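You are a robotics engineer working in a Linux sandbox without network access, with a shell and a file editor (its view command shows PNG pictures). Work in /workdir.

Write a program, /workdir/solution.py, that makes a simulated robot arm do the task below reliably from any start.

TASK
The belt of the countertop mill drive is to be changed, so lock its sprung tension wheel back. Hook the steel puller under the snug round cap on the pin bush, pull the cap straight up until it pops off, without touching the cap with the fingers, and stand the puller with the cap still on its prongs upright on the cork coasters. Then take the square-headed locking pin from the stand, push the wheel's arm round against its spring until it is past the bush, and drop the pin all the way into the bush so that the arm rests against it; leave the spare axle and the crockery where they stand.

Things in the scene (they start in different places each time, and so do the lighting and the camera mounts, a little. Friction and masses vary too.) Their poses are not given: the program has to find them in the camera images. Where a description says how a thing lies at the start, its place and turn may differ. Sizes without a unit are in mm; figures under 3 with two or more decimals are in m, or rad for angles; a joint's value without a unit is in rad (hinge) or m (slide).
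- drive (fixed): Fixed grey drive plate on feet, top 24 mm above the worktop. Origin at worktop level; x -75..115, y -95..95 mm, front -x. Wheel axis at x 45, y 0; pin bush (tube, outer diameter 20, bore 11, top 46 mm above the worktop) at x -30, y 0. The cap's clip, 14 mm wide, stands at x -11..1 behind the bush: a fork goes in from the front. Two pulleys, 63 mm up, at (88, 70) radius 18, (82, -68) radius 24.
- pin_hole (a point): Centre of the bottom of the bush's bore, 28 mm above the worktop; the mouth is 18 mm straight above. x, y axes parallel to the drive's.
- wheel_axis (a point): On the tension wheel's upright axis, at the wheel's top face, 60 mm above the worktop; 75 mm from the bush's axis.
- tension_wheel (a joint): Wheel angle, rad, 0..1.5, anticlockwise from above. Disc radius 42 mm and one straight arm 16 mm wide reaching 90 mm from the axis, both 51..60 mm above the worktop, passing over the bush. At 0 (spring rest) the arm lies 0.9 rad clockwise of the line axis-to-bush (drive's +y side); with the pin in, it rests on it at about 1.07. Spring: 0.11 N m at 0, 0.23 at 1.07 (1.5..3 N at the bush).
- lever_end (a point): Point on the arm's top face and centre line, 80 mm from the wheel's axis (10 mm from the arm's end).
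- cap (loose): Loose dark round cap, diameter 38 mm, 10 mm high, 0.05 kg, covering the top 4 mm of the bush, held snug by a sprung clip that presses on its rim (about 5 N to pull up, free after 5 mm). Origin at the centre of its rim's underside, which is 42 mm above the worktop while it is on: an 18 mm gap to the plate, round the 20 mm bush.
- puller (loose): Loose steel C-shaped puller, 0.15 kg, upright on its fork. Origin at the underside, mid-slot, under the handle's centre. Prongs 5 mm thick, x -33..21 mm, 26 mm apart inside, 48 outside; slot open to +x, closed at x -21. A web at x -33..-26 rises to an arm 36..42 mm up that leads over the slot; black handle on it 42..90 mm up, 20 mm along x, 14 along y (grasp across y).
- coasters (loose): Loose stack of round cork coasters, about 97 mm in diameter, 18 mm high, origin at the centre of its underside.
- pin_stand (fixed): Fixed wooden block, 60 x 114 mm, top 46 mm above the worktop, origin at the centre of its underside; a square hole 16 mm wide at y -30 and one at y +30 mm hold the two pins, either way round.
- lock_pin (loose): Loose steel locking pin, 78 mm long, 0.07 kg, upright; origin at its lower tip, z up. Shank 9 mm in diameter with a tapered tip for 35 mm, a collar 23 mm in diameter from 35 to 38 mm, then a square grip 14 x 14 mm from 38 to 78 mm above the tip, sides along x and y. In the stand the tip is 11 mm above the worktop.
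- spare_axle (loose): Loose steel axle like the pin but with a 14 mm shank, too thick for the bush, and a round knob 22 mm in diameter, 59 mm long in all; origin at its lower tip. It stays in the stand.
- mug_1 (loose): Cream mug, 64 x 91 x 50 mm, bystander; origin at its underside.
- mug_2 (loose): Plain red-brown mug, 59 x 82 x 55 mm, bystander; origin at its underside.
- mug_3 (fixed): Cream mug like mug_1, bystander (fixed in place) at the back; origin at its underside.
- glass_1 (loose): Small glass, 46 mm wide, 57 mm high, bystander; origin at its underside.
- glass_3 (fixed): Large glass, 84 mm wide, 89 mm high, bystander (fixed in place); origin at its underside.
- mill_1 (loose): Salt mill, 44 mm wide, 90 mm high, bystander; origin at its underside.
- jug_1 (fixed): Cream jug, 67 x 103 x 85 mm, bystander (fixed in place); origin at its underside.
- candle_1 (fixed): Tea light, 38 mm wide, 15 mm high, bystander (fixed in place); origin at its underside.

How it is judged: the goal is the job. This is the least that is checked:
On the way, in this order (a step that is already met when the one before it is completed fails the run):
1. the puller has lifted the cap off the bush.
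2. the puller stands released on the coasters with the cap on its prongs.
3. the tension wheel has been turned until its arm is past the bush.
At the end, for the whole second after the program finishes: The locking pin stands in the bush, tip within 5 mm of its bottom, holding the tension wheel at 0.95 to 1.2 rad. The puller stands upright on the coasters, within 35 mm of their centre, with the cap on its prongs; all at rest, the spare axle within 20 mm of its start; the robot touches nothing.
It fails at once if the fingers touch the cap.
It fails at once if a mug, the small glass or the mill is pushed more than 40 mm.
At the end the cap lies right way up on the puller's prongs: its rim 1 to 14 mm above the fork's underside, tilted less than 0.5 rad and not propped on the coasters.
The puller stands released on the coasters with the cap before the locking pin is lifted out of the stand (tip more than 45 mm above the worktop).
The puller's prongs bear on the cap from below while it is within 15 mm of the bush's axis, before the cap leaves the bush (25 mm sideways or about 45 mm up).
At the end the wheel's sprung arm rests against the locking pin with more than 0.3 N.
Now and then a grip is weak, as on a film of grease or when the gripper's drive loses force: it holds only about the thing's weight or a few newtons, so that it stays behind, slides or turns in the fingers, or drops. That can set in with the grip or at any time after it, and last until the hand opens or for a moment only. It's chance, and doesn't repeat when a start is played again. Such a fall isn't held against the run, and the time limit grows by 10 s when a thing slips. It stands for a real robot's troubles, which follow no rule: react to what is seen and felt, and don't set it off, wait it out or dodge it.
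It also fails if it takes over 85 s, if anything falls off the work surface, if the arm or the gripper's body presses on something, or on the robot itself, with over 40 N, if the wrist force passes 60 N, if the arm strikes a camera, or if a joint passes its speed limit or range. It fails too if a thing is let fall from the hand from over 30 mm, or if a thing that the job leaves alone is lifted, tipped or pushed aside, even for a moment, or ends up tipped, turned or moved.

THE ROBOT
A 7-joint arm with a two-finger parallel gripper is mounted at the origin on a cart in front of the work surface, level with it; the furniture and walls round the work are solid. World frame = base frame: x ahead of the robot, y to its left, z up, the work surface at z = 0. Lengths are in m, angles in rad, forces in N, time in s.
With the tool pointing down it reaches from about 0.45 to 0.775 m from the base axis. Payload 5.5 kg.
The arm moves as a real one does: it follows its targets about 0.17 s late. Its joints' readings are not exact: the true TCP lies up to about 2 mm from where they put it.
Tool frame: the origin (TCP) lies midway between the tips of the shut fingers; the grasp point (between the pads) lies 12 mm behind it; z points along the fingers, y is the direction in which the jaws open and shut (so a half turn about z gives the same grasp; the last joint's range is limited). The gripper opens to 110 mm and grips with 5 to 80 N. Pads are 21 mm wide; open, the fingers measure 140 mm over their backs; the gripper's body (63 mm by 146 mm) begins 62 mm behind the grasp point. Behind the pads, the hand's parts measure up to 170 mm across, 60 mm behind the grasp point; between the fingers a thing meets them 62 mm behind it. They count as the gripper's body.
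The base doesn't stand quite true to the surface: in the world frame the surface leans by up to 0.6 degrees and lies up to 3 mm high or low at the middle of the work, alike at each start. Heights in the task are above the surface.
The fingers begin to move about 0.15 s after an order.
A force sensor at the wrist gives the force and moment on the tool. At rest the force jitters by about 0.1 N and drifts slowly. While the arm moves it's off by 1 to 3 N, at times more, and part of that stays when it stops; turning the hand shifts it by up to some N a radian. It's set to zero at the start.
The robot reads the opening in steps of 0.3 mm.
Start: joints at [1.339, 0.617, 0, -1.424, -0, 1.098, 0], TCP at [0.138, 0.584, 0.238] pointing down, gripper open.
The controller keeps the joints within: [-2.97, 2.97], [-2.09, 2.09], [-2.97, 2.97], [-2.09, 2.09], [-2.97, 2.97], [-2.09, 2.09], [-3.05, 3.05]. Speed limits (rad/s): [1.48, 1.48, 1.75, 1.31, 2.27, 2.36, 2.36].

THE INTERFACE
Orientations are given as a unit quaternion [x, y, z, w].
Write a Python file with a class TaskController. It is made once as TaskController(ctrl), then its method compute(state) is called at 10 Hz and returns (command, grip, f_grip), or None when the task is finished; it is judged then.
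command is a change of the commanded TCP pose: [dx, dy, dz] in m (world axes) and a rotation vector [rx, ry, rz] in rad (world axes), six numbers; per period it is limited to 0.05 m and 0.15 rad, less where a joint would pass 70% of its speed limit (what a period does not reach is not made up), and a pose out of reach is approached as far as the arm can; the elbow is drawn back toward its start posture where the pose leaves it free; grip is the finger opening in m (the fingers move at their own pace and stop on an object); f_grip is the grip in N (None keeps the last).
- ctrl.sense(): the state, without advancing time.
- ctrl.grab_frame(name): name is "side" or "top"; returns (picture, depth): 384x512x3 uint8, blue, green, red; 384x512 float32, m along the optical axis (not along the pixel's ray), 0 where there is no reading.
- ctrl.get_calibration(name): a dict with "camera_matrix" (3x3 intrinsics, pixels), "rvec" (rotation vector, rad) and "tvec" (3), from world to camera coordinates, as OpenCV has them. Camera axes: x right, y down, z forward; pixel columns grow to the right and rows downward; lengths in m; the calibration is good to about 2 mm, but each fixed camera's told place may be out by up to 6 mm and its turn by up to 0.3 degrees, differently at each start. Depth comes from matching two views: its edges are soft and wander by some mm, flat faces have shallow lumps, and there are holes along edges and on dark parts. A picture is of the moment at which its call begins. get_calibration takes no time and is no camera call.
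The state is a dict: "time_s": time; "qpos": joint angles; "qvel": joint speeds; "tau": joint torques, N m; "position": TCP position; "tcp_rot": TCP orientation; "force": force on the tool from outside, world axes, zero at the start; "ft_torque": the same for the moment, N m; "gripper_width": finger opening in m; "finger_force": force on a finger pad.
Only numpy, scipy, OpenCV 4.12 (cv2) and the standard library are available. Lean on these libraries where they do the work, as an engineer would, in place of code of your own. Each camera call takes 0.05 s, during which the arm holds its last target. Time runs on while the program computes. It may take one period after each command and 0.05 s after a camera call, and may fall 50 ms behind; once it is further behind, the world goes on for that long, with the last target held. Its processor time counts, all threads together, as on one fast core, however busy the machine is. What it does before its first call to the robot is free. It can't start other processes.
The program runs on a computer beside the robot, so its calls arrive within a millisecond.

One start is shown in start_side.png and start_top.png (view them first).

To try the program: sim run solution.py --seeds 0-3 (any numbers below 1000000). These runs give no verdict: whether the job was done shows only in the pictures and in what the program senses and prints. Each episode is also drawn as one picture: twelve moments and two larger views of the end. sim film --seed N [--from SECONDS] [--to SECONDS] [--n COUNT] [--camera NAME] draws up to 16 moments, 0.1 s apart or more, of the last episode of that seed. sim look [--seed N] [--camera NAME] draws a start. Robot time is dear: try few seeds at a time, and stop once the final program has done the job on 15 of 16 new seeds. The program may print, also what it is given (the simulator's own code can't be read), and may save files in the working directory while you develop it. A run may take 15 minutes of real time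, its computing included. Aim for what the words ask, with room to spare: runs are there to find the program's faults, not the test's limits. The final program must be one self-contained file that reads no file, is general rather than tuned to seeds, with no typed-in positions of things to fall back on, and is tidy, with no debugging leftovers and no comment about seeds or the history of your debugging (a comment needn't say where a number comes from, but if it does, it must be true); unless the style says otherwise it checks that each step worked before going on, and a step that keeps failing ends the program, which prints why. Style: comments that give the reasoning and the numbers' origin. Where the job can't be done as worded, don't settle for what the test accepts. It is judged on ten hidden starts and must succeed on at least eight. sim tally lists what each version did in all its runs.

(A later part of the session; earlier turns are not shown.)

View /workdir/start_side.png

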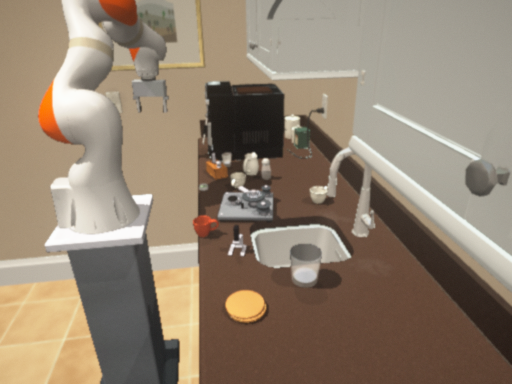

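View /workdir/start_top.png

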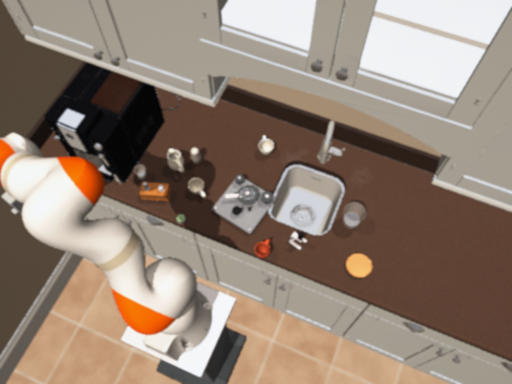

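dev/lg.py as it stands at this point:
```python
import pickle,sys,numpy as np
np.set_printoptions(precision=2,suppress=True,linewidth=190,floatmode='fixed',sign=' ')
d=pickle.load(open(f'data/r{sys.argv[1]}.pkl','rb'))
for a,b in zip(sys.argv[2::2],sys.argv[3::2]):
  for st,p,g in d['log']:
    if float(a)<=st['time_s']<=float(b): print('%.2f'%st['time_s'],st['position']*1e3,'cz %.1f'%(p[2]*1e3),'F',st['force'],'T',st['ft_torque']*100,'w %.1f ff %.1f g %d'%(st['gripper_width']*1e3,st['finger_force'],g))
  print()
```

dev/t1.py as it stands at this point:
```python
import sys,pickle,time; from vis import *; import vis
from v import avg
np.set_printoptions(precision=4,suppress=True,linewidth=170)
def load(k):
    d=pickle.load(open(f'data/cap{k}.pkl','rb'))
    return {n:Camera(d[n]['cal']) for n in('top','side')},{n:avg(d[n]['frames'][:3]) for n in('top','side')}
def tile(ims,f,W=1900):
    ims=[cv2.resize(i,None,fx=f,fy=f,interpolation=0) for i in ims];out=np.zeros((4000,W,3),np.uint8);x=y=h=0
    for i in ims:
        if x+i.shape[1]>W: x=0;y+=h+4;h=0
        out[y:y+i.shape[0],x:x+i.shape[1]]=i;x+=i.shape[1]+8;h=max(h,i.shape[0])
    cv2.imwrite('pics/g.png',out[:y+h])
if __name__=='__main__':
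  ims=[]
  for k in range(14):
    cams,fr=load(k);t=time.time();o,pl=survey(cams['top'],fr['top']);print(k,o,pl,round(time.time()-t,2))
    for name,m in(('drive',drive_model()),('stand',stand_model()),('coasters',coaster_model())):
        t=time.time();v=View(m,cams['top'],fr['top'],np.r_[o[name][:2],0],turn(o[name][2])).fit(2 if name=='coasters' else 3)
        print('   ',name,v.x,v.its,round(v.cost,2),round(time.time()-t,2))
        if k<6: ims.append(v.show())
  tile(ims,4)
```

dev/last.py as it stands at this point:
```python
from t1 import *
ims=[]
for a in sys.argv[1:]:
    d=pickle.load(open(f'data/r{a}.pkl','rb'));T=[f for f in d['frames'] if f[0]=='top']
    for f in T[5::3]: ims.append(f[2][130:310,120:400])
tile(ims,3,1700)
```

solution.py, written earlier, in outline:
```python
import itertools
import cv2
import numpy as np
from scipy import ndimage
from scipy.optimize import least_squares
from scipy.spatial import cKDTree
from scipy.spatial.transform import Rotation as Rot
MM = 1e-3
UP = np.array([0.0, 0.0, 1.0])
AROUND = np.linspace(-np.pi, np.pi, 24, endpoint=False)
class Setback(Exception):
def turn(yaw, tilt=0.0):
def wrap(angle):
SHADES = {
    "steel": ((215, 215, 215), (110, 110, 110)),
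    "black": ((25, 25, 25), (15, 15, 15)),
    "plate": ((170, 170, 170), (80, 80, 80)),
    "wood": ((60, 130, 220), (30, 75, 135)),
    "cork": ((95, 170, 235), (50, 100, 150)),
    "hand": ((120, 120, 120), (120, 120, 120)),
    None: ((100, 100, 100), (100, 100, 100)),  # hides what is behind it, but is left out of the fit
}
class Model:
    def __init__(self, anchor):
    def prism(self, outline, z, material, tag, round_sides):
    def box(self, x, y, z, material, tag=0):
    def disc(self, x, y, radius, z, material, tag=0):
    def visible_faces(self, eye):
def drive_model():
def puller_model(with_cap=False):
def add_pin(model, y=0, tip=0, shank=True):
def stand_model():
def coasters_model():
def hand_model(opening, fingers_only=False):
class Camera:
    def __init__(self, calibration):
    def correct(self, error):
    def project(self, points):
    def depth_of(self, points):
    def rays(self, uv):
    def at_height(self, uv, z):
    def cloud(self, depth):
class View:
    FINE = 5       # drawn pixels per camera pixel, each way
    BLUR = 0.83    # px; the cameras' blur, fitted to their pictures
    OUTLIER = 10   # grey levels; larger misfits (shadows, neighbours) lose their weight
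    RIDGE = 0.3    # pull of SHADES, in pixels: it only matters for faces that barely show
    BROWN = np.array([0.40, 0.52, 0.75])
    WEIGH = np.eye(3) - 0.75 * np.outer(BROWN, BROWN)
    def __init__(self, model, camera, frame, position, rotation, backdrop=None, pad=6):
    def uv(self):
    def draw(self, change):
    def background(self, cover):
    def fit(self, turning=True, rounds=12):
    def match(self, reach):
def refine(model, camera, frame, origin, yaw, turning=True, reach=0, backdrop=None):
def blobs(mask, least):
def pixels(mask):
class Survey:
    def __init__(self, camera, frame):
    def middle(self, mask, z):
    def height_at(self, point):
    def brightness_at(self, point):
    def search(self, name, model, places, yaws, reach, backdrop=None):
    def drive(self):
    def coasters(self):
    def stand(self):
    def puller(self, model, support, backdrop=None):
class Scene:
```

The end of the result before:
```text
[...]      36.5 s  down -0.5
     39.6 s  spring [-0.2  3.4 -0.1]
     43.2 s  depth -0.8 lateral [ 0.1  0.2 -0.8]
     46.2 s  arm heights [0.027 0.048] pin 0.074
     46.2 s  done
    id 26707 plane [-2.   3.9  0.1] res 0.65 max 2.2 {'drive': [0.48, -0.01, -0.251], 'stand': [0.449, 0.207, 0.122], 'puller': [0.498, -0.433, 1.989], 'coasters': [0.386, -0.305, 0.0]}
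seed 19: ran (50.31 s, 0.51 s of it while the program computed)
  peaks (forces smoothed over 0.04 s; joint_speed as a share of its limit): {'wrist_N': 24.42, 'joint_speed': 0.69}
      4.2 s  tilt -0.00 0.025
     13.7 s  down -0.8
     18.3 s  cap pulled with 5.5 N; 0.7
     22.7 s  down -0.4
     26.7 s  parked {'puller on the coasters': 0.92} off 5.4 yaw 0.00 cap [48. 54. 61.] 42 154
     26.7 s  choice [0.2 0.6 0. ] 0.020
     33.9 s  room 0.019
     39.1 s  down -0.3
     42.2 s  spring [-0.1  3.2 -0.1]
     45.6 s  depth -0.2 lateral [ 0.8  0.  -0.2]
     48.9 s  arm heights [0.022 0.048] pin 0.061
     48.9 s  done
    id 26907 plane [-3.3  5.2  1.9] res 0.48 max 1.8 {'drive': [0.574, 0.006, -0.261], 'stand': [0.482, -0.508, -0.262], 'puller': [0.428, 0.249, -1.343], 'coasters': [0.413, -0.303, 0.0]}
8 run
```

```bash
cd /workdir; python3 dev/lg.py 27322 36.4 38.6 | cut -c1-130; cat > dev/t9.py <<'E'
import sys,pickle,glob;sys.path.insert(0,'.');from solution import *
from t1 import tile
np.set_printoptions(precision=1,suppress=True,linewidth=190,floatmode='fixed',sign=' ')
def show(v):
    res=v.picture*0;res[v.mask]=128+3*v.residual
    return np.clip(np.hstack([v.picture,res]),0,255).astype(np.uint8)
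def scene(d):
    top,side=Camera(d['cal']['top']),Camera(d['cal']['side']);top.correct(d['errors'][:6]);side.correct(d['errors'][6:12])
    s=Scene((top,side));s.errors=d['errors'];s.poses=d['poses'];return s,top,side
def mean(F):
    D=np.array([f[3] for f in F]);return np.mean([f[2] for f in F],0),D.sum(0)/np.maximum((D>0).sum(0),1)
if __name__=='__main__':
  ims=[]
  for f in sorted(glob.glob('data/r*.pkl')):
    d=pickle.load(open(f,'rb'));s,top,side=scene(d);F=d['frames'];o=[]
    for name,m in(('drive',Model((-30,0,47)).disc(-30,0,19,(42,52),'black')),('stand',add_pin(Model((0,30,70)),30,11,False))):
      for cam,fr in((top,mean(F[:3])),(side,mean(F[3:4]))):
        v=View(m,cam,fr,s.point(name,(0,0,0)),turn(s.yaw(name))).fit(False);ims.append(show(v))
        o.append((cam.at_height(v.uv,v.centre[2])-v.centre)[:2]*1e3 if cam is top else v.change[:2]*cam.depth_of(v.centre)/370*1e3)
    print(f[6:11],*o,[l[1] for l in d['lines'] if 'lateral' in l[1]][-1:])
  tile(ims,4)
E
python3 dev/t9.py; python3 dev/last.py 27240 27806 26376; cp pics/g.png pics/g2.png; python3 dev/t9.py >/dev/null
```

View /workdir/pics/g.png

View /workdir/pics/g2.png

```text
36.47 [541.17 -82.15 175.09] cz 175.7 F [-0.11 -1.24 -0.97] T [-3.00 58.01  0.33] w 13.7 ff 50.0 g 50
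36.57 [554.98 -56.12 175.03] cz 175.2 F [-1.27 -1.24 -0.55] T [-2.99 58.16 -0.92] w 13.7 ff 50.0 g 50
36.67 [569.32 -28.91 174.44] cz 171.0 F [ 0.08  0.09 -0.83] T [  3.84  52.66   1.53] w 13.7 ff 50.0 g 50
36.77 [582.66  -3.20 171.87] cz 163.3 F [-0.62  0.05  0.42] T [  8.03  52.18   2.63] w 13.7 ff 50.0 g 50
36.87 [ 593.96   18.92  166.28] cz 152.0 F [-0.74  0.87  0.29] T [ 12.14  51.77   3.26] w 13.7 ff 50.0 g 50
36.97 [ 602.76   36.42  157.49] cz 140.7 F [ 0.26  1.49  0.19] T [ 12.61  51.23   3.04] w 13.7 ff 50.0 g 50
37.07 [ 609.07   48.96  147.11] cz 129.4 F [ 1.38 -0.31  0.03] T [ 12.15  51.46   4.45] w 13.7 ff 50.0 g 50
37.17 [ 612.79   56.54  136.11] cz 118.7 F [ 0.34  0.10 -0.53] T [ 12.41  53.46   3.39] w 13.7 ff 50.0 g 50
37.27 [ 614.32   59.78  125.46] cz 111.5 F [-0.25 -0.27 -1.30] T [  7.60  56.22   1.17] w 13.7 ff 50.0 g 50
37.37 [ 614.85   60.78  116.94] cz 108.0 F [ 0.47  0.23 -1.62] T [  7.07  57.83   1.01] w 13.7 ff 50.0 g 50
37.47 [ 614.91   61.14  111.32] cz 108.0 F [-0.79 -0.32 -1.89] T [  7.36  58.53   1.06] w 13.7 ff 50.0 g 50
37.57 [ 615.69   61.28  109.63] cz 108.0 F [-5.00 -0.94 27.22] T [-29.04  -6.82  -6.44] w 13.7 ff 50.0 g 50
37.67 [ 616.13   61.36  109.28] cz 108.0 F [-6.16 -1.51 34.17] T [-39.13 -15.98  -7.90] w 13.7 ff 50.0 g 50
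37.77 [ 616.28   61.37  109.15] cz 108.0 F [-6.36 -1.17 36.12] T [-43.29 -20.63 -10.29] w 13.7 ff 50.0 g 50
37.87 [ 616.81   62.14  109.06] cz 108.6 F [-5.92 -8.02 38.24] T [-176.14  -64.41  -43.76] w 13.7 ff 50.0 g 50
37.97 [ 619.87   68.31  108.71] cz 108.0 F [-1.68 -1.75 -1.35] T [-1.21 67.06 -3.95] w 13.7 ff 50.0 g 50
38.07 [ 621.92   76.47  107.02] cz 108.7 F [ 0.84  3.92 -0.90] T [ 33.41  47.51  10.02] w 13.7 ff 50.0 g 50
38.17 [ 620.66   73.54  107.25] cz 112.4 F [-0.34 -0.58 -1.30] T [ 3.57 57.77 -1.51] w 13.7 ff 50.0 g 50
38.27 [ 619.41   70.11  109.71] cz 119.7 F [-0.10 -0.67 -1.37] T [ 4.63 57.83 -1.20] w 13.7 ff 50.0 g 50
38.37 [ 618.89   68.89  115.13] cz 130.6 F [ 0.04 -0.72 -1.76] T [ 5.99 57.58 -0.20] w 13.7 ff 50.0 g 50
38.47 [ 618.62   68.24  123.67] cz 141.8 F [ 0.14  0.13 -1.23] T [ 10.98  55.10   2.89] w 13.7 ff 50.0 g 50
38.57 [ 617.46   65.89  133.90] cz 153.0 F [ 0.58  0.01 -1.65] T [ 12.22  53.14   2.18] w 13.7 ff 50.0 g 50

26043 [-6.9 -2.2] [-0.7  3.8] [-0.1  0.0] [ 0.2 -0.4] ['depth -0.5 lateral [-0.1  0.2 -0.5]']
26236 [-4.3 -3.0] [ 1.2  4.2] [-0.5 -0.2] [-0.7  0.1] ['depth -0.7 lateral [ 0.3 -0.  -0.7]']
26376 [-4.3 -1.7] [ 1.5  4.5] [-0.7  0.4] [-0.4 -0.3] ['depth -0.3 lateral [ 4.5  1.4 -0.3]']
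26431 [-6.4 -1.0] [ 1.8  0.7] [-0.5 -0.4] [-1.0  0.9] ['depth -0.4 lateral [ 1.1  0.2 -0.4]']
26464 [-3.8 -4.5] [-0.0  4.9] [-0.7 -0.1] [-0.3 -2.9] ['depth -1.2 lateral [ 0.1  0.2 -1.2]']
26707 [-2.8 -2.6] [ 0.6  3.5] [-0.5 -0.5] [-0.9 -3.1] ['depth -0.8 lateral [ 0.1  0.2 -0.8]']
26794 [-4.7 -0.9] [-1.1  5.0] [-0.4 -0.1] [ 0.2  0.1] ['depth -0.1 lateral [ 0.1  0.2 -0.1]']
26875 [-4.2 -2.0] [ 0.2  3.5] [-0.4 -0.4] [ 0.7 -3.1] ['depth -1.2 lateral [ 0.1  0.2 -1.2]']
26907 [-4.6 -1.2] [-1.6 -7.4] [-0.4 -0.4] [-0.2 -0.1] ['depth -0.2 lateral [ 0.8  0.  -0.2]']
27240 [-4.9 -1.4] [ 0.0  4.7] [-0.6  0.1] [-0.3 -1.2] []
27322 [-6.3 -3.4] [-1.2  4.6] [-0.1 -0.4] [-0.2 -0.4] ['depth -0.9 lateral [-1.  -0.2 -0.9]']
27357 [-4.7 -2.8] [-0.8  4.0] [-0.4 -0.0] [-0.1  0.3] ['depth 0.1 lateral [-0.   0.2  0.1]']
27443 [-4.3 -3.5] [-0.1  4.8] [-0.8 -0.1] [ 0.3  0.4] ['depth -0.3 lateral [ 0.   0.2 -0.3]']
27636 [-6.6 -2.8] [-0.3  4.2] [-0.2 -0.0] [-0.6 -0.5] ['depth -0.8 lateral [ 1.3  0.2 -0.8]']
27806 [-6.7 -1.3] [-0.3  4.1] [-0.7 -0.3] [-1.1 -1.5] []
27872 [-6.5 -2.7] [ 1.3  2.9] [ 0.5  0.2] [-1.1 -1.4] ['depth -1.2 lateral [ 0.1  0.1 -1.2]']
27884 [-4.9 -2.6] [-0.6  4.6] [-0.2  0.1] [-0.3  0.5] ['depth 2.9 lateral [-0.   0.2  2.9]']
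28076 [-1.4 -2.3] [ 0.8  4.3] [-0.4  0.0] [ 0.2 -0.3] ['depth -0.3 lateral [ 3.3  0.  -0.3]']
29532 [-5.1 -1.9] [-0.9  4.2] [-1.0  0.4] [ 0.6 -0.2] ['depth -1.3 lateral [ 3.1 -0.3 -1.3]']
30088 [-6.3 -1.9] [-0.4  4.4] [ 0.4 -0.9] [-1.2 -0.7] ['depth -0.6 lateral [ 0.1  0.2 -0.6]']
Traceback (most recent call last):
  File "/workdir/dev/last.py", line 6, in <module>
    tile(ims,3,1700)
    ~~~~^^^^^^^^^^^^
  File "/workdir/dev/t1.py", line 11, in tile
    out[y:y+i.shape[0],x:x+i.shape[1]]=i;x+=i.shape[1]+8;h=max(h,i.shape[0])
    ~~~^^^^^^^^^^^^^^^^^^^^^^^^^^^^^^^
ValueError: could not broadcast input array from shape (540,840,3) into shape (192,840,3)
```

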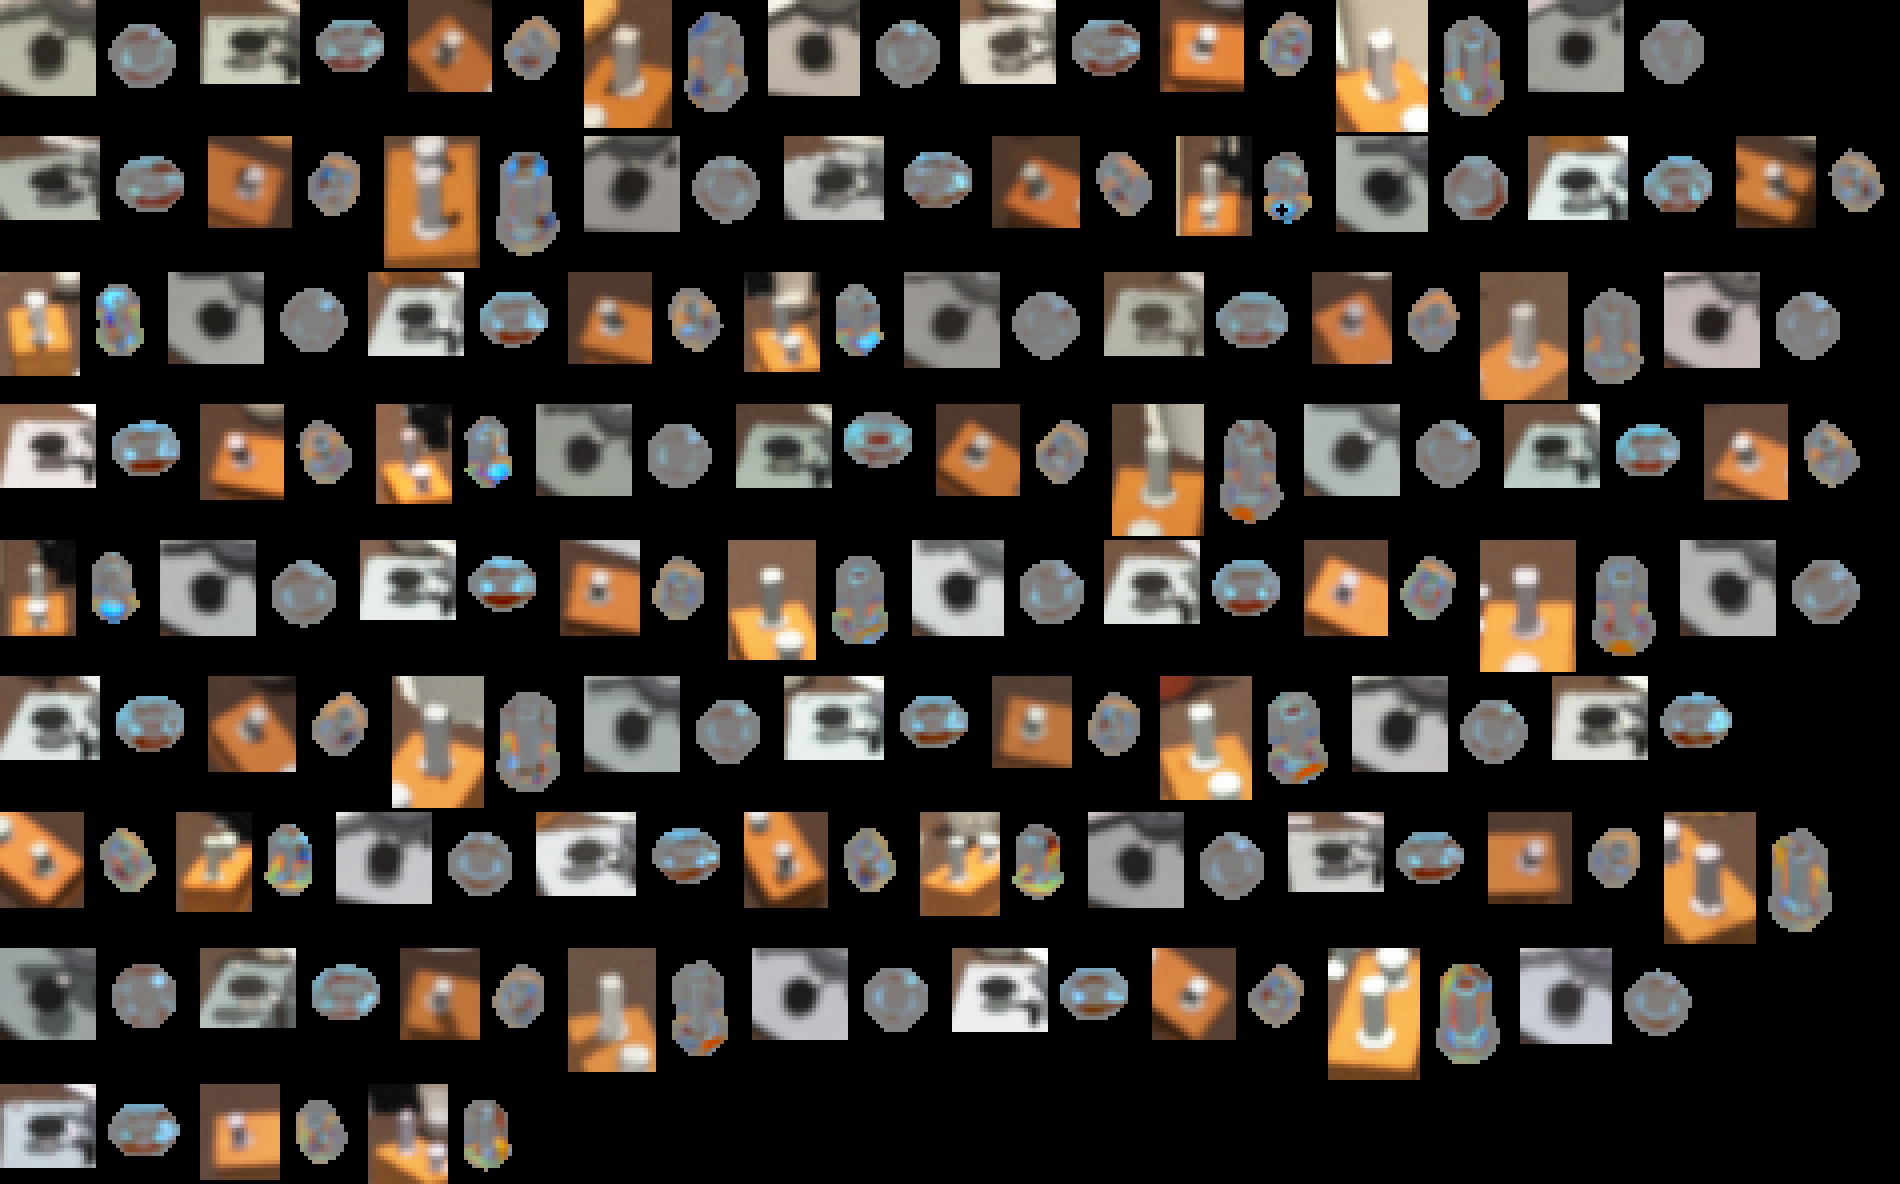

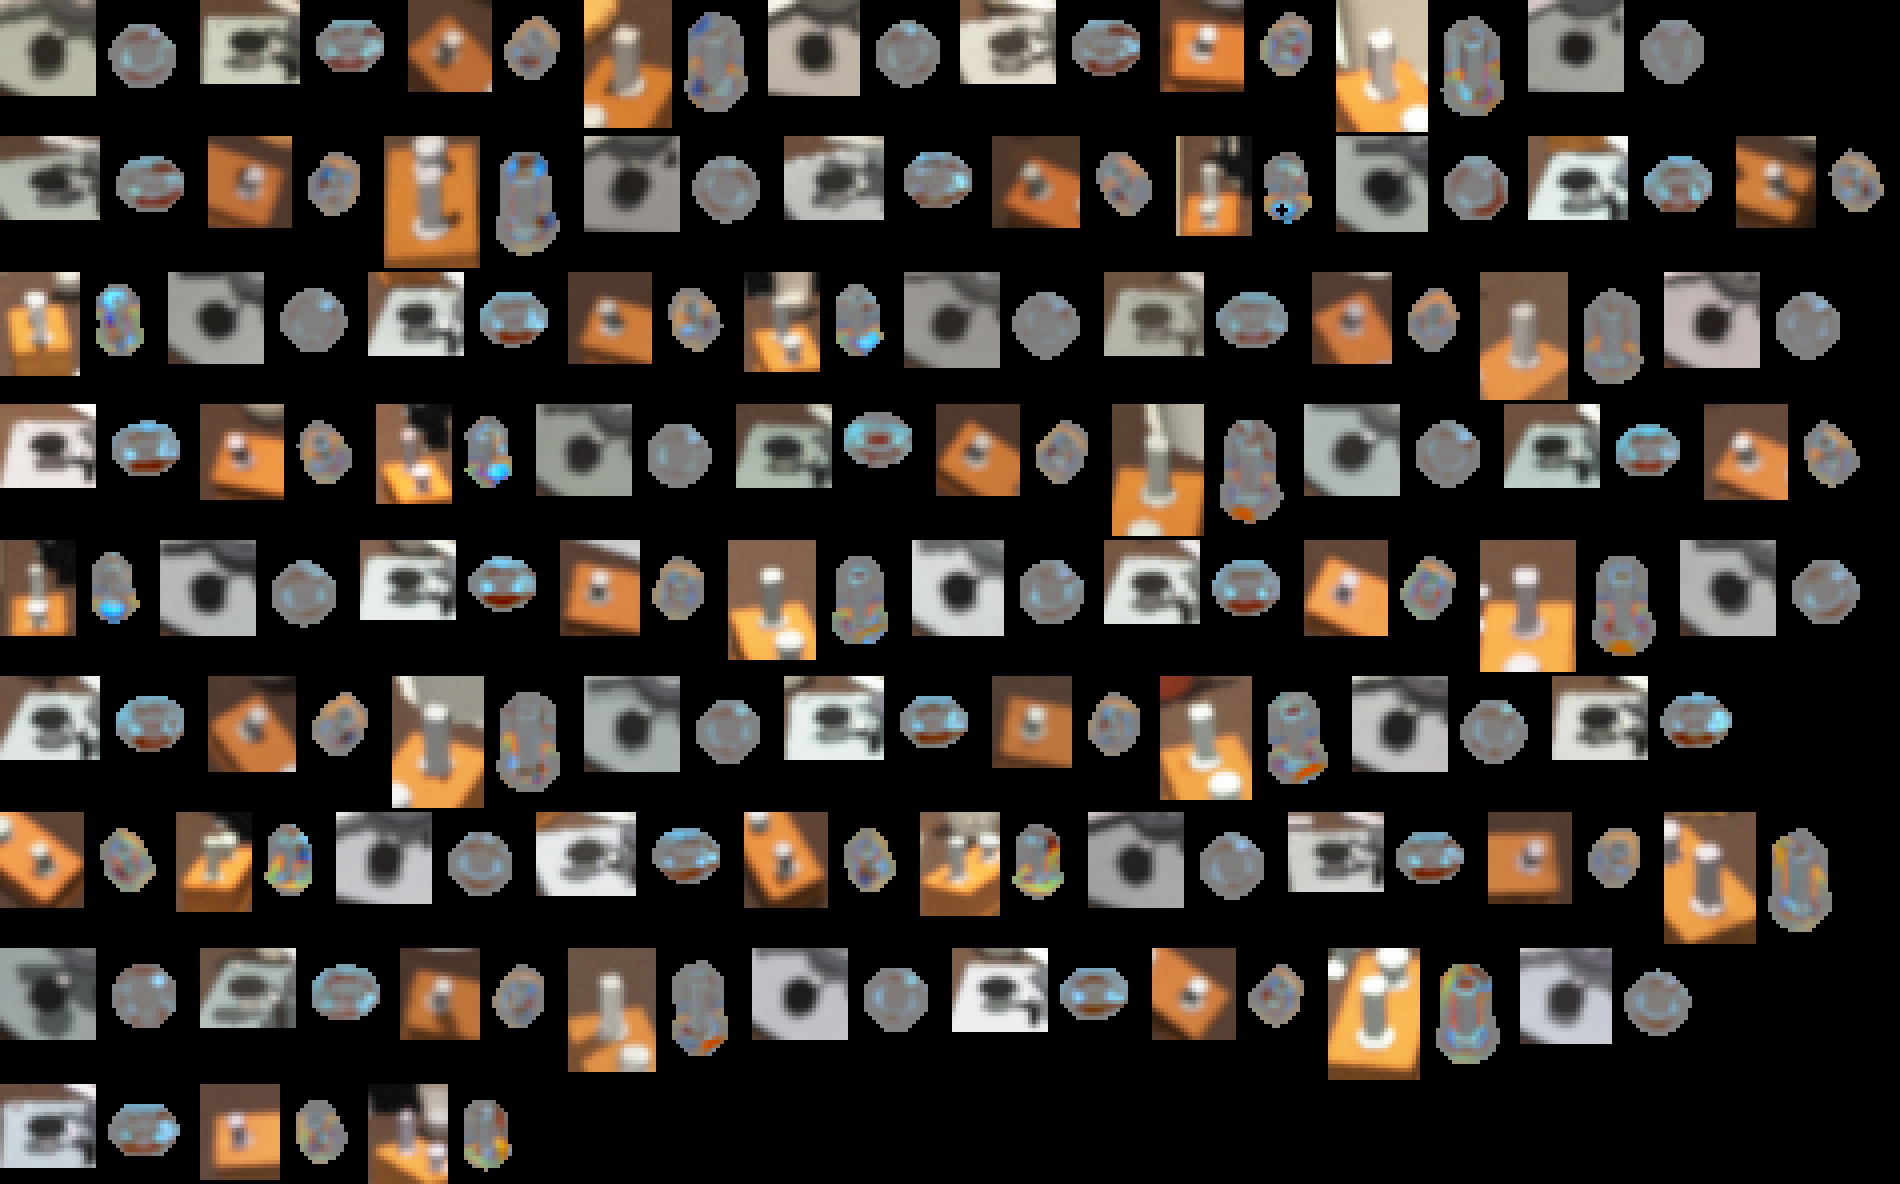

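```bash
cd /workdir; cat > dev/jac.py <<'E'
import pickle,numpy as np,sys
from scipy.spatial.transform import Rotation as Rot
import cv2
np.set_printoptions(precision=2,suppress=True,linewidth=190,floatmode='fixed',sign=' ')
AX=np.array([(0,0,1),(0,1,0),(0,0,1),(0,-1,0),(0,0,1),(0,1,0),(0,0,1)],float);LN=[.36,0,.42,0,.4,0,.2835]
def jac(q):
    R=np.eye(3);p=np.zeros(3);A=[];P=[]
    for a,l,x in zip(AX,LN,q):
        A.append(R@a);P.append(p);R=R@cv2.Rodrigues(a*x)[0];p=p+R[:,2]*l
    return np.vstack([np.cross(A,p-np.array(P)).T,np.array(A).T]),p
d=pickle.load(open('data/r27322.pkl','rb'));L=d['log'];lim=np.array([1.48,1.48,1.75,1.31,2.27,2.36,2.36])
for (a,_,_),(b,_,_) in zip(L,L[1:]):
    if 35<a['time_s']<37 or 4.5<a['time_s']<5.2:
        J,p=jac((a['qpos']+b['qpos'])/2);tw=np.r_[b['position']-a['position'],(Rot.from_quat(b['tcp_rot'])*Rot.from_quat(a['tcp_rot']).inv()).as_rotvec()]
        print((jac(a['qpos'])[1]-a['position'])*1e3,(b['qpos']-a['qpos'])*10/lim,np.linalg.pinv(J)@tw*10/lim,a['qpos'][2].round(2))
E
python3 dev/jac.py
cat > dev/replay.py <<'E'
import sys,pickle,glob,re;sys.path.insert(0,'.');import solution;from solution import *
from multiprocessing import Pool
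np.set_printoptions(precision=1,suppress=True,linewidth=190,floatmode='fixed',sign=' ')
class C:
    def __init__(s,d): s.d=d;s.i=0
    def sense(s): return s.d['frames'][s.i][1]
    def get_calibration(s,n): return s.d['cal'][n]
    def grab_frame(s,n): f=s.d['frames'][s.i];assert f[0]==n;s.i+=1;return f[2],f[3]
def replay(f):
    d=pickle.load(open(f,'rb'));k=C(d);c=TaskController(k);c.look_around();F=d['frames']
    while F[k.i][0]=='side': c.sight_hand()
    c.scene.adjust();a=c.snapshot('top');b=c.snapshot('top')
    for (fr,p,r,o),ot in((a,b),(b,a)): c.scene.note_hand(View(hand_model(o,True),c.top,fr,p,r,ot[0][0]).fit(turning=False),.1)
    c.scene.adjust()
    while k.i<len(F):
        if F[k.i][0]=='side': c.sight_hand()
        else: k.i+=1
    return f,d['poses'],d['errors'],d['lines'],c.scene
if __name__=='__main__':
    with Pool(4) as p: R=p.map(replay,sorted(glob.glob('data/r*.pkl')))
    pickle.dump(R,open('data/bundle.pk','wb'))
E
OPENBLAS_NUM_THREADS=1 python3 dev/replay.py
cat > dev/bun.py <<'E'
from replay import *
import copy
R=pickle.load(open('data/bundle.pk','rb'))
def run(fs,ft,prior=None,verbose=False):
  out=[];tot=0;res=[]
  for f,poses,err,lines,sc in copy.deepcopy(R):
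    old=Scene(sc.cameras);old.poses=poses;old.errors=err
    sc.cameras[1].K[[0,1],[0,1]]*=fs;sc.cameras[0].K[[0,1],[0,1]]*=ft
    for _ in range(3): sc.adjust()
    tot+=np.sum(sc.res**2);res.append(sc.res[-24:])
    lat=[l[1] for l in lines if 'lateral' in l[1] and float(l[1].split()[1])<9]
    if not lat: continue
    v=np.array([float(x) for x in re.findall(r'-?\d+\.\d*',lat[-1].split('[')[1])]);need=v[:2]-[0,.2];need+=np.sign(need)*(abs(need)>.25)*.8
    db=(sc.point('drive',BUSH)-old.point('drive',BUSH))*1e3;dp=(sc.point('stand',PIN_IN_STAND)-old.point('stand',PIN_IN_STAND))*1e3
    out.append(np.r_[need-db[:2]+[dp[0],0],sc.errors[12:]*1e3,sc.poses['drive'][0]*1e3])
    if verbose: print(f[6:11],out[-1])
  out=np.array(out);print(fs,ft,round(tot),out.mean(0),out.std(0),np.corrcoef(out[:,0],out[:,-1])[0,1].round(2))
  if verbose: print(np.mean(res,0).reshape(-1,3).T)
run(1,1,verbose=True)
for fs in(.99,.995,1,1.005,1.01):
  for ft in(.995,1,1.005): run(fs,ft)
E
OPENBLAS_NUM_THREADS=1 python3 dev/bun.py
```

```text
[ 0.00 -0.00  0.00] [ 0.03 -0.04  0.04 -0.03  0.03 -0.03  0.07] [ 0.05 -0.03  0.02 -0.03  0.04 -0.03  0.06] -0.34
[ 0.00 -0.00  0.00] [ 0.09 -0.08  0.08 -0.06  0.07 -0.06  0.15] [ 0.13 -0.07  0.04 -0.06  0.09 -0.06  0.13] -0.33
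[ 0.00 -0.00  0.00] [ 0.17 -0.12  0.11 -0.08  0.11 -0.11  0.25] [ 0.22 -0.11  0.06 -0.08  0.13 -0.11  0.23] -0.32
[ 0.00 -0.00  0.00] [ 0.27 -0.14  0.13 -0.09  0.14 -0.17  0.35] [ 0.33 -0.13  0.07 -0.09  0.16 -0.16  0.33] -0.3
[ 0.00 -0.00  0.00] [ 0.35 -0.13  0.13 -0.08  0.14 -0.20  0.42] [ 0.40 -0.12  0.07 -0.08  0.16 -0.20  0.39] -0.28
[ 0.00 -0.00  0.00] [ 0.40 -0.10  0.11 -0.03  0.11 -0.22  0.46] [ 0.45 -0.09  0.06 -0.03  0.13 -0.21  0.44] -0.26
[ 0.00 -0.00  0.00] [ 0.47 -0.05  0.06  0.02  0.07 -0.22  0.49] [ 0.50 -0.05  0.03  0.03  0.09 -0.21  0.48] -0.24
[-0.00 -0.00 -0.00] [ 0.01 -0.14 -0.01 -0.01 -0.00  0.08  0.03] [ 0.01 -0.14 -0.01 -0.01  0.00  0.08  0.03] 0.3
[-0.00 -0.00  0.00] [ 0.02 -0.19 -0.02 -0.01 -0.00  0.11  0.04] [ 0.02 -0.19 -0.02 -0.01  0.00  0.11  0.04] 0.3
[-0.00 -0.00  0.00] [ 0.03 -0.24 -0.02  0.00 -0.00  0.14  0.05] [ 0.03 -0.24 -0.03  0.00  0.00  0.14  0.05] 0.3
[-0.00 -0.00 -0.00] [ 0.06 -0.28 -0.04  0.00 -0.00  0.16  0.08] [ 0.06 -0.28 -0.04  0.00 -0.00  0.16  0.08] 0.29
[-0.00 -0.00 -0.00] [ 0.13 -0.27 -0.05 -0.01 -0.00  0.13  0.12] [ 0.13 -0.27 -0.05 -0.01 -0.00  0.13  0.12] 0.29
[-0.00 -0.00  0.00] [ 0.22 -0.24 -0.07 -0.02 -0.01  0.09  0.18] [ 0.22 -0.24 -0.07 -0.02 -0.01  0.09  0.18] 0.28
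[-0.00 -0.00  0.00] [ 0.33 -0.20 -0.09 -0.04 -0.02  0.04  0.25] [ 0.33 -0.20 -0.09 -0.04 -0.02  0.04  0.25] 0.27
[-0.00 -0.00  0.00] [ 0.45 -0.16 -0.12 -0.05 -0.04 -0.01  0.32] [ 0.45 -0.16 -0.12 -0.05 -0.04 -0.01  0.32] 0.25
[ 0.00 -0.00  0.00] [ 0.57 -0.10 -0.15 -0.04 -0.07 -0.05  0.40] [ 0.57 -0.10 -0.15 -0.04 -0.07 -0.05  0.40] 0.23
[ 0.00 -0.00  0.00] [ 0.65 -0.05 -0.19 -0.02 -0.09 -0.06  0.45] [ 0.65 -0.05 -0.19 -0.02 -0.09 -0.06  0.45] 0.2
[-0.00 -0.00  0.00] [ 0.68 -0.01 -0.22  0.02 -0.11 -0.06  0.47] [ 0.69 -0.01 -0.22  0.02 -0.10 -0.06  0.47] 0.17
[ 0.00 -0.00  0.00] [ 0.70  0.02 -0.24  0.07 -0.11 -0.04  0.47] [ 0.70  0.02 -0.24  0.07 -0.11 -0.04  0.47] 0.13
[ 0.00 -0.00  0.00] [ 0.70  0.05 -0.25  0.11 -0.11 -0.02  0.47] [ 0.70  0.05 -0.25  0.11 -0.11 -0.02  0.47] 0.09
[ 0.00 -0.00  0.00] [ 0.70  0.08 -0.26  0.16 -0.11  0.01  0.47] [ 0.70  0.08 -0.26  0.16 -0.11  0.01  0.47] 0.05
[ 0.00 -0.00  0.00] [ 0.70  0.12 -0.27  0.22 -0.11  0.03  0.47] [ 0.70  0.12 -0.27  0.22 -0.10  0.03  0.47] 0.0
[ 0.00 -0.00  0.00] [ 0.69  0.16 -0.26  0.27 -0.10  0.05  0.46] [ 0.69  0.16 -0.27  0.27 -0.09  0.05  0.46] -0.05
[ 0.00 -0.00  0.00] [ 0.59  0.19 -0.22  0.28 -0.08  0.05  0.41] [ 0.60  0.19 -0.23  0.28 -0.07  0.05  0.40] -0.09
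[ 0.00 -0.00  0.00] [ 0.46  0.22 -0.16  0.26 -0.06  0.02  0.34] [ 0.48  0.22 -0.18  0.26 -0.04  0.02  0.32] -0.13
[ 0.00 -0.00  0.00] [ 0.33  0.23 -0.11  0.21 -0.04 -0.01  0.26] [ 0.35  0.24 -0.13  0.21 -0.02 -0.01  0.24] -0.16
[ 0.00 -0.00  0.00] [ 0.21  0.22 -0.06  0.16 -0.02 -0.04  0.18] [ 0.23  0.22 -0.08  0.16  0.00 -0.03  0.16] -0.18
26043 [ -0.1   0.0  -3.2   4.0   0.3 503.5]
26236 [  1.1  -0.2  -3.6   3.2   1.3 533.9]
26376 [   5.3    2.0    0.4    4.0    3.2  617.5]
26431 [  1.9   0.0  -3.9   6.3   2.5 533.7]
26464 [  0.1   0.0  -3.8   2.2   1.3 473.7]
26707 [  0.1  -0.0  -2.0   3.8   0.1 479.7]
26794 [  0.1   0.0  -1.4   4.0   1.1 507.6]
26875 [  0.1   0.0 -10.8   1.3   0.3 481.7]
26907 [  1.6  -0.2  -3.3   5.2   1.9 573.6]
27322 [ -1.8  -1.2  -9.7   4.0   0.8 590.3]
27357 [ -0.0   0.0  -1.7   5.3   0.5 507.9]
27443 [  0.0  -0.0  -4.1   5.4   1.4 491.8]
27636 [  2.1  -0.0  -3.4   0.5  -0.6 578.9]
27872 [  0.1  -0.1  -5.6  -1.1   0.4 528.6]
27884 [ -0.0   0.0  -2.8   1.0   0.1 491.0]
28076 [  4.1  -0.2   1.2   1.1  -0.9 466.6]
29532 [  3.9  -1.3  -5.0  -3.8   0.5 493.0]
30088 [  0.1  -0.0  -3.0   2.2   1.0 488.0]
1 1 510 [  1.0  -0.1  -3.6   2.7   0.8 518.9] [  1.8   0.6   2.9   2.5   1.0  43.0] 0.24
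[[ 0.1 -0.2 -0.3 -0.1  0.4  0.2  0.1  0.2]
 [ 0.5 -0.0 -0.1  0.1 -1.1  0.8  1.0  0.3]
 [ 0.2  0.2  0.3  0.0 -0.4 -0.2 -0.2  0.0]]
0.99 0.995 704 [  0.2  -0.1  -4.4   0.2  -0.1 520.0] [  1.6   0.7   3.0   2.5   1.0  43.3] 0.02
0.99 1 677 [  0.5  -0.2  -4.6   2.5  -0.3 519.7] [  1.7   0.6   3.2   2.5   1.1  43.2] 0.1
0.99 1.005 678 [  0.8  -0.3  -4.7   4.9  -0.4 519.4] [  1.7   0.7   3.3   2.6   1.1  43.0] 0.18
0.995 0.995 599 [  0.4  -0.1  -4.0   0.3   0.4 519.6] [  1.7   0.6   2.9   2.4   1.0  43.2] 0.09
0.995 1 563 [  0.7  -0.2  -4.1   2.6   0.3 519.3] [  1.7   0.6   3.0   2.5   1.0  43.1] 0.17
0.995 1.005 555 [  1.1  -0.3  -4.2   5.0   0.1 519.0] [  1.7   0.7   3.1   2.6   1.0  42.9] 0.24
1 0.995 554 [  0.7   0.0  -3.5   0.3   1.0 519.2] [  1.7   0.6   2.8   2.5   1.0  43.1] 0.16
1 1 510 [  1.0  -0.1  -3.6   2.7   0.8 518.9] [  1.8   0.6   2.9   2.5   1.0  43.0] 0.24
1 1.005 494 [  1.3  -0.2  -3.8   5.1   0.7 518.7] [  1.8   0.7   2.9   2.6   1.0  42.9] 0.3
1.005 0.995 569 [  1.0   0.1  -3.1   0.4   1.6 518.8] [  1.8   0.6   2.8   2.5   1.0  43.0] 0.23
1.005 1 517 [  1.3   0.0  -3.2   2.8   1.4 518.5] [  1.8   0.6   2.8   2.5   1.0  42.9] 0.3
1.005 1.005 491 [  1.6  -0.1  -3.3   5.2   1.3 518.3] [  1.9   0.7   2.8   2.6   1.0  42.8] 0.36
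1.01 0.995 643 [  1.3   0.2  -2.7   0.6   2.1 518.5] [  1.9   0.7   2.8   2.5   1.0  42.9] 0.29
1.01 1 582 [  1.6   0.1  -2.8   2.9   2.0 518.2] [  1.9   0.6   2.8   2.6   1.0  42.8] 0.35
1.01 1.005 548 [  1.9   0.0  -2.9   5.3   1.9 517.9] [  2.0   0.7   2.8   2.7   1.0  42.7] 0.4
```

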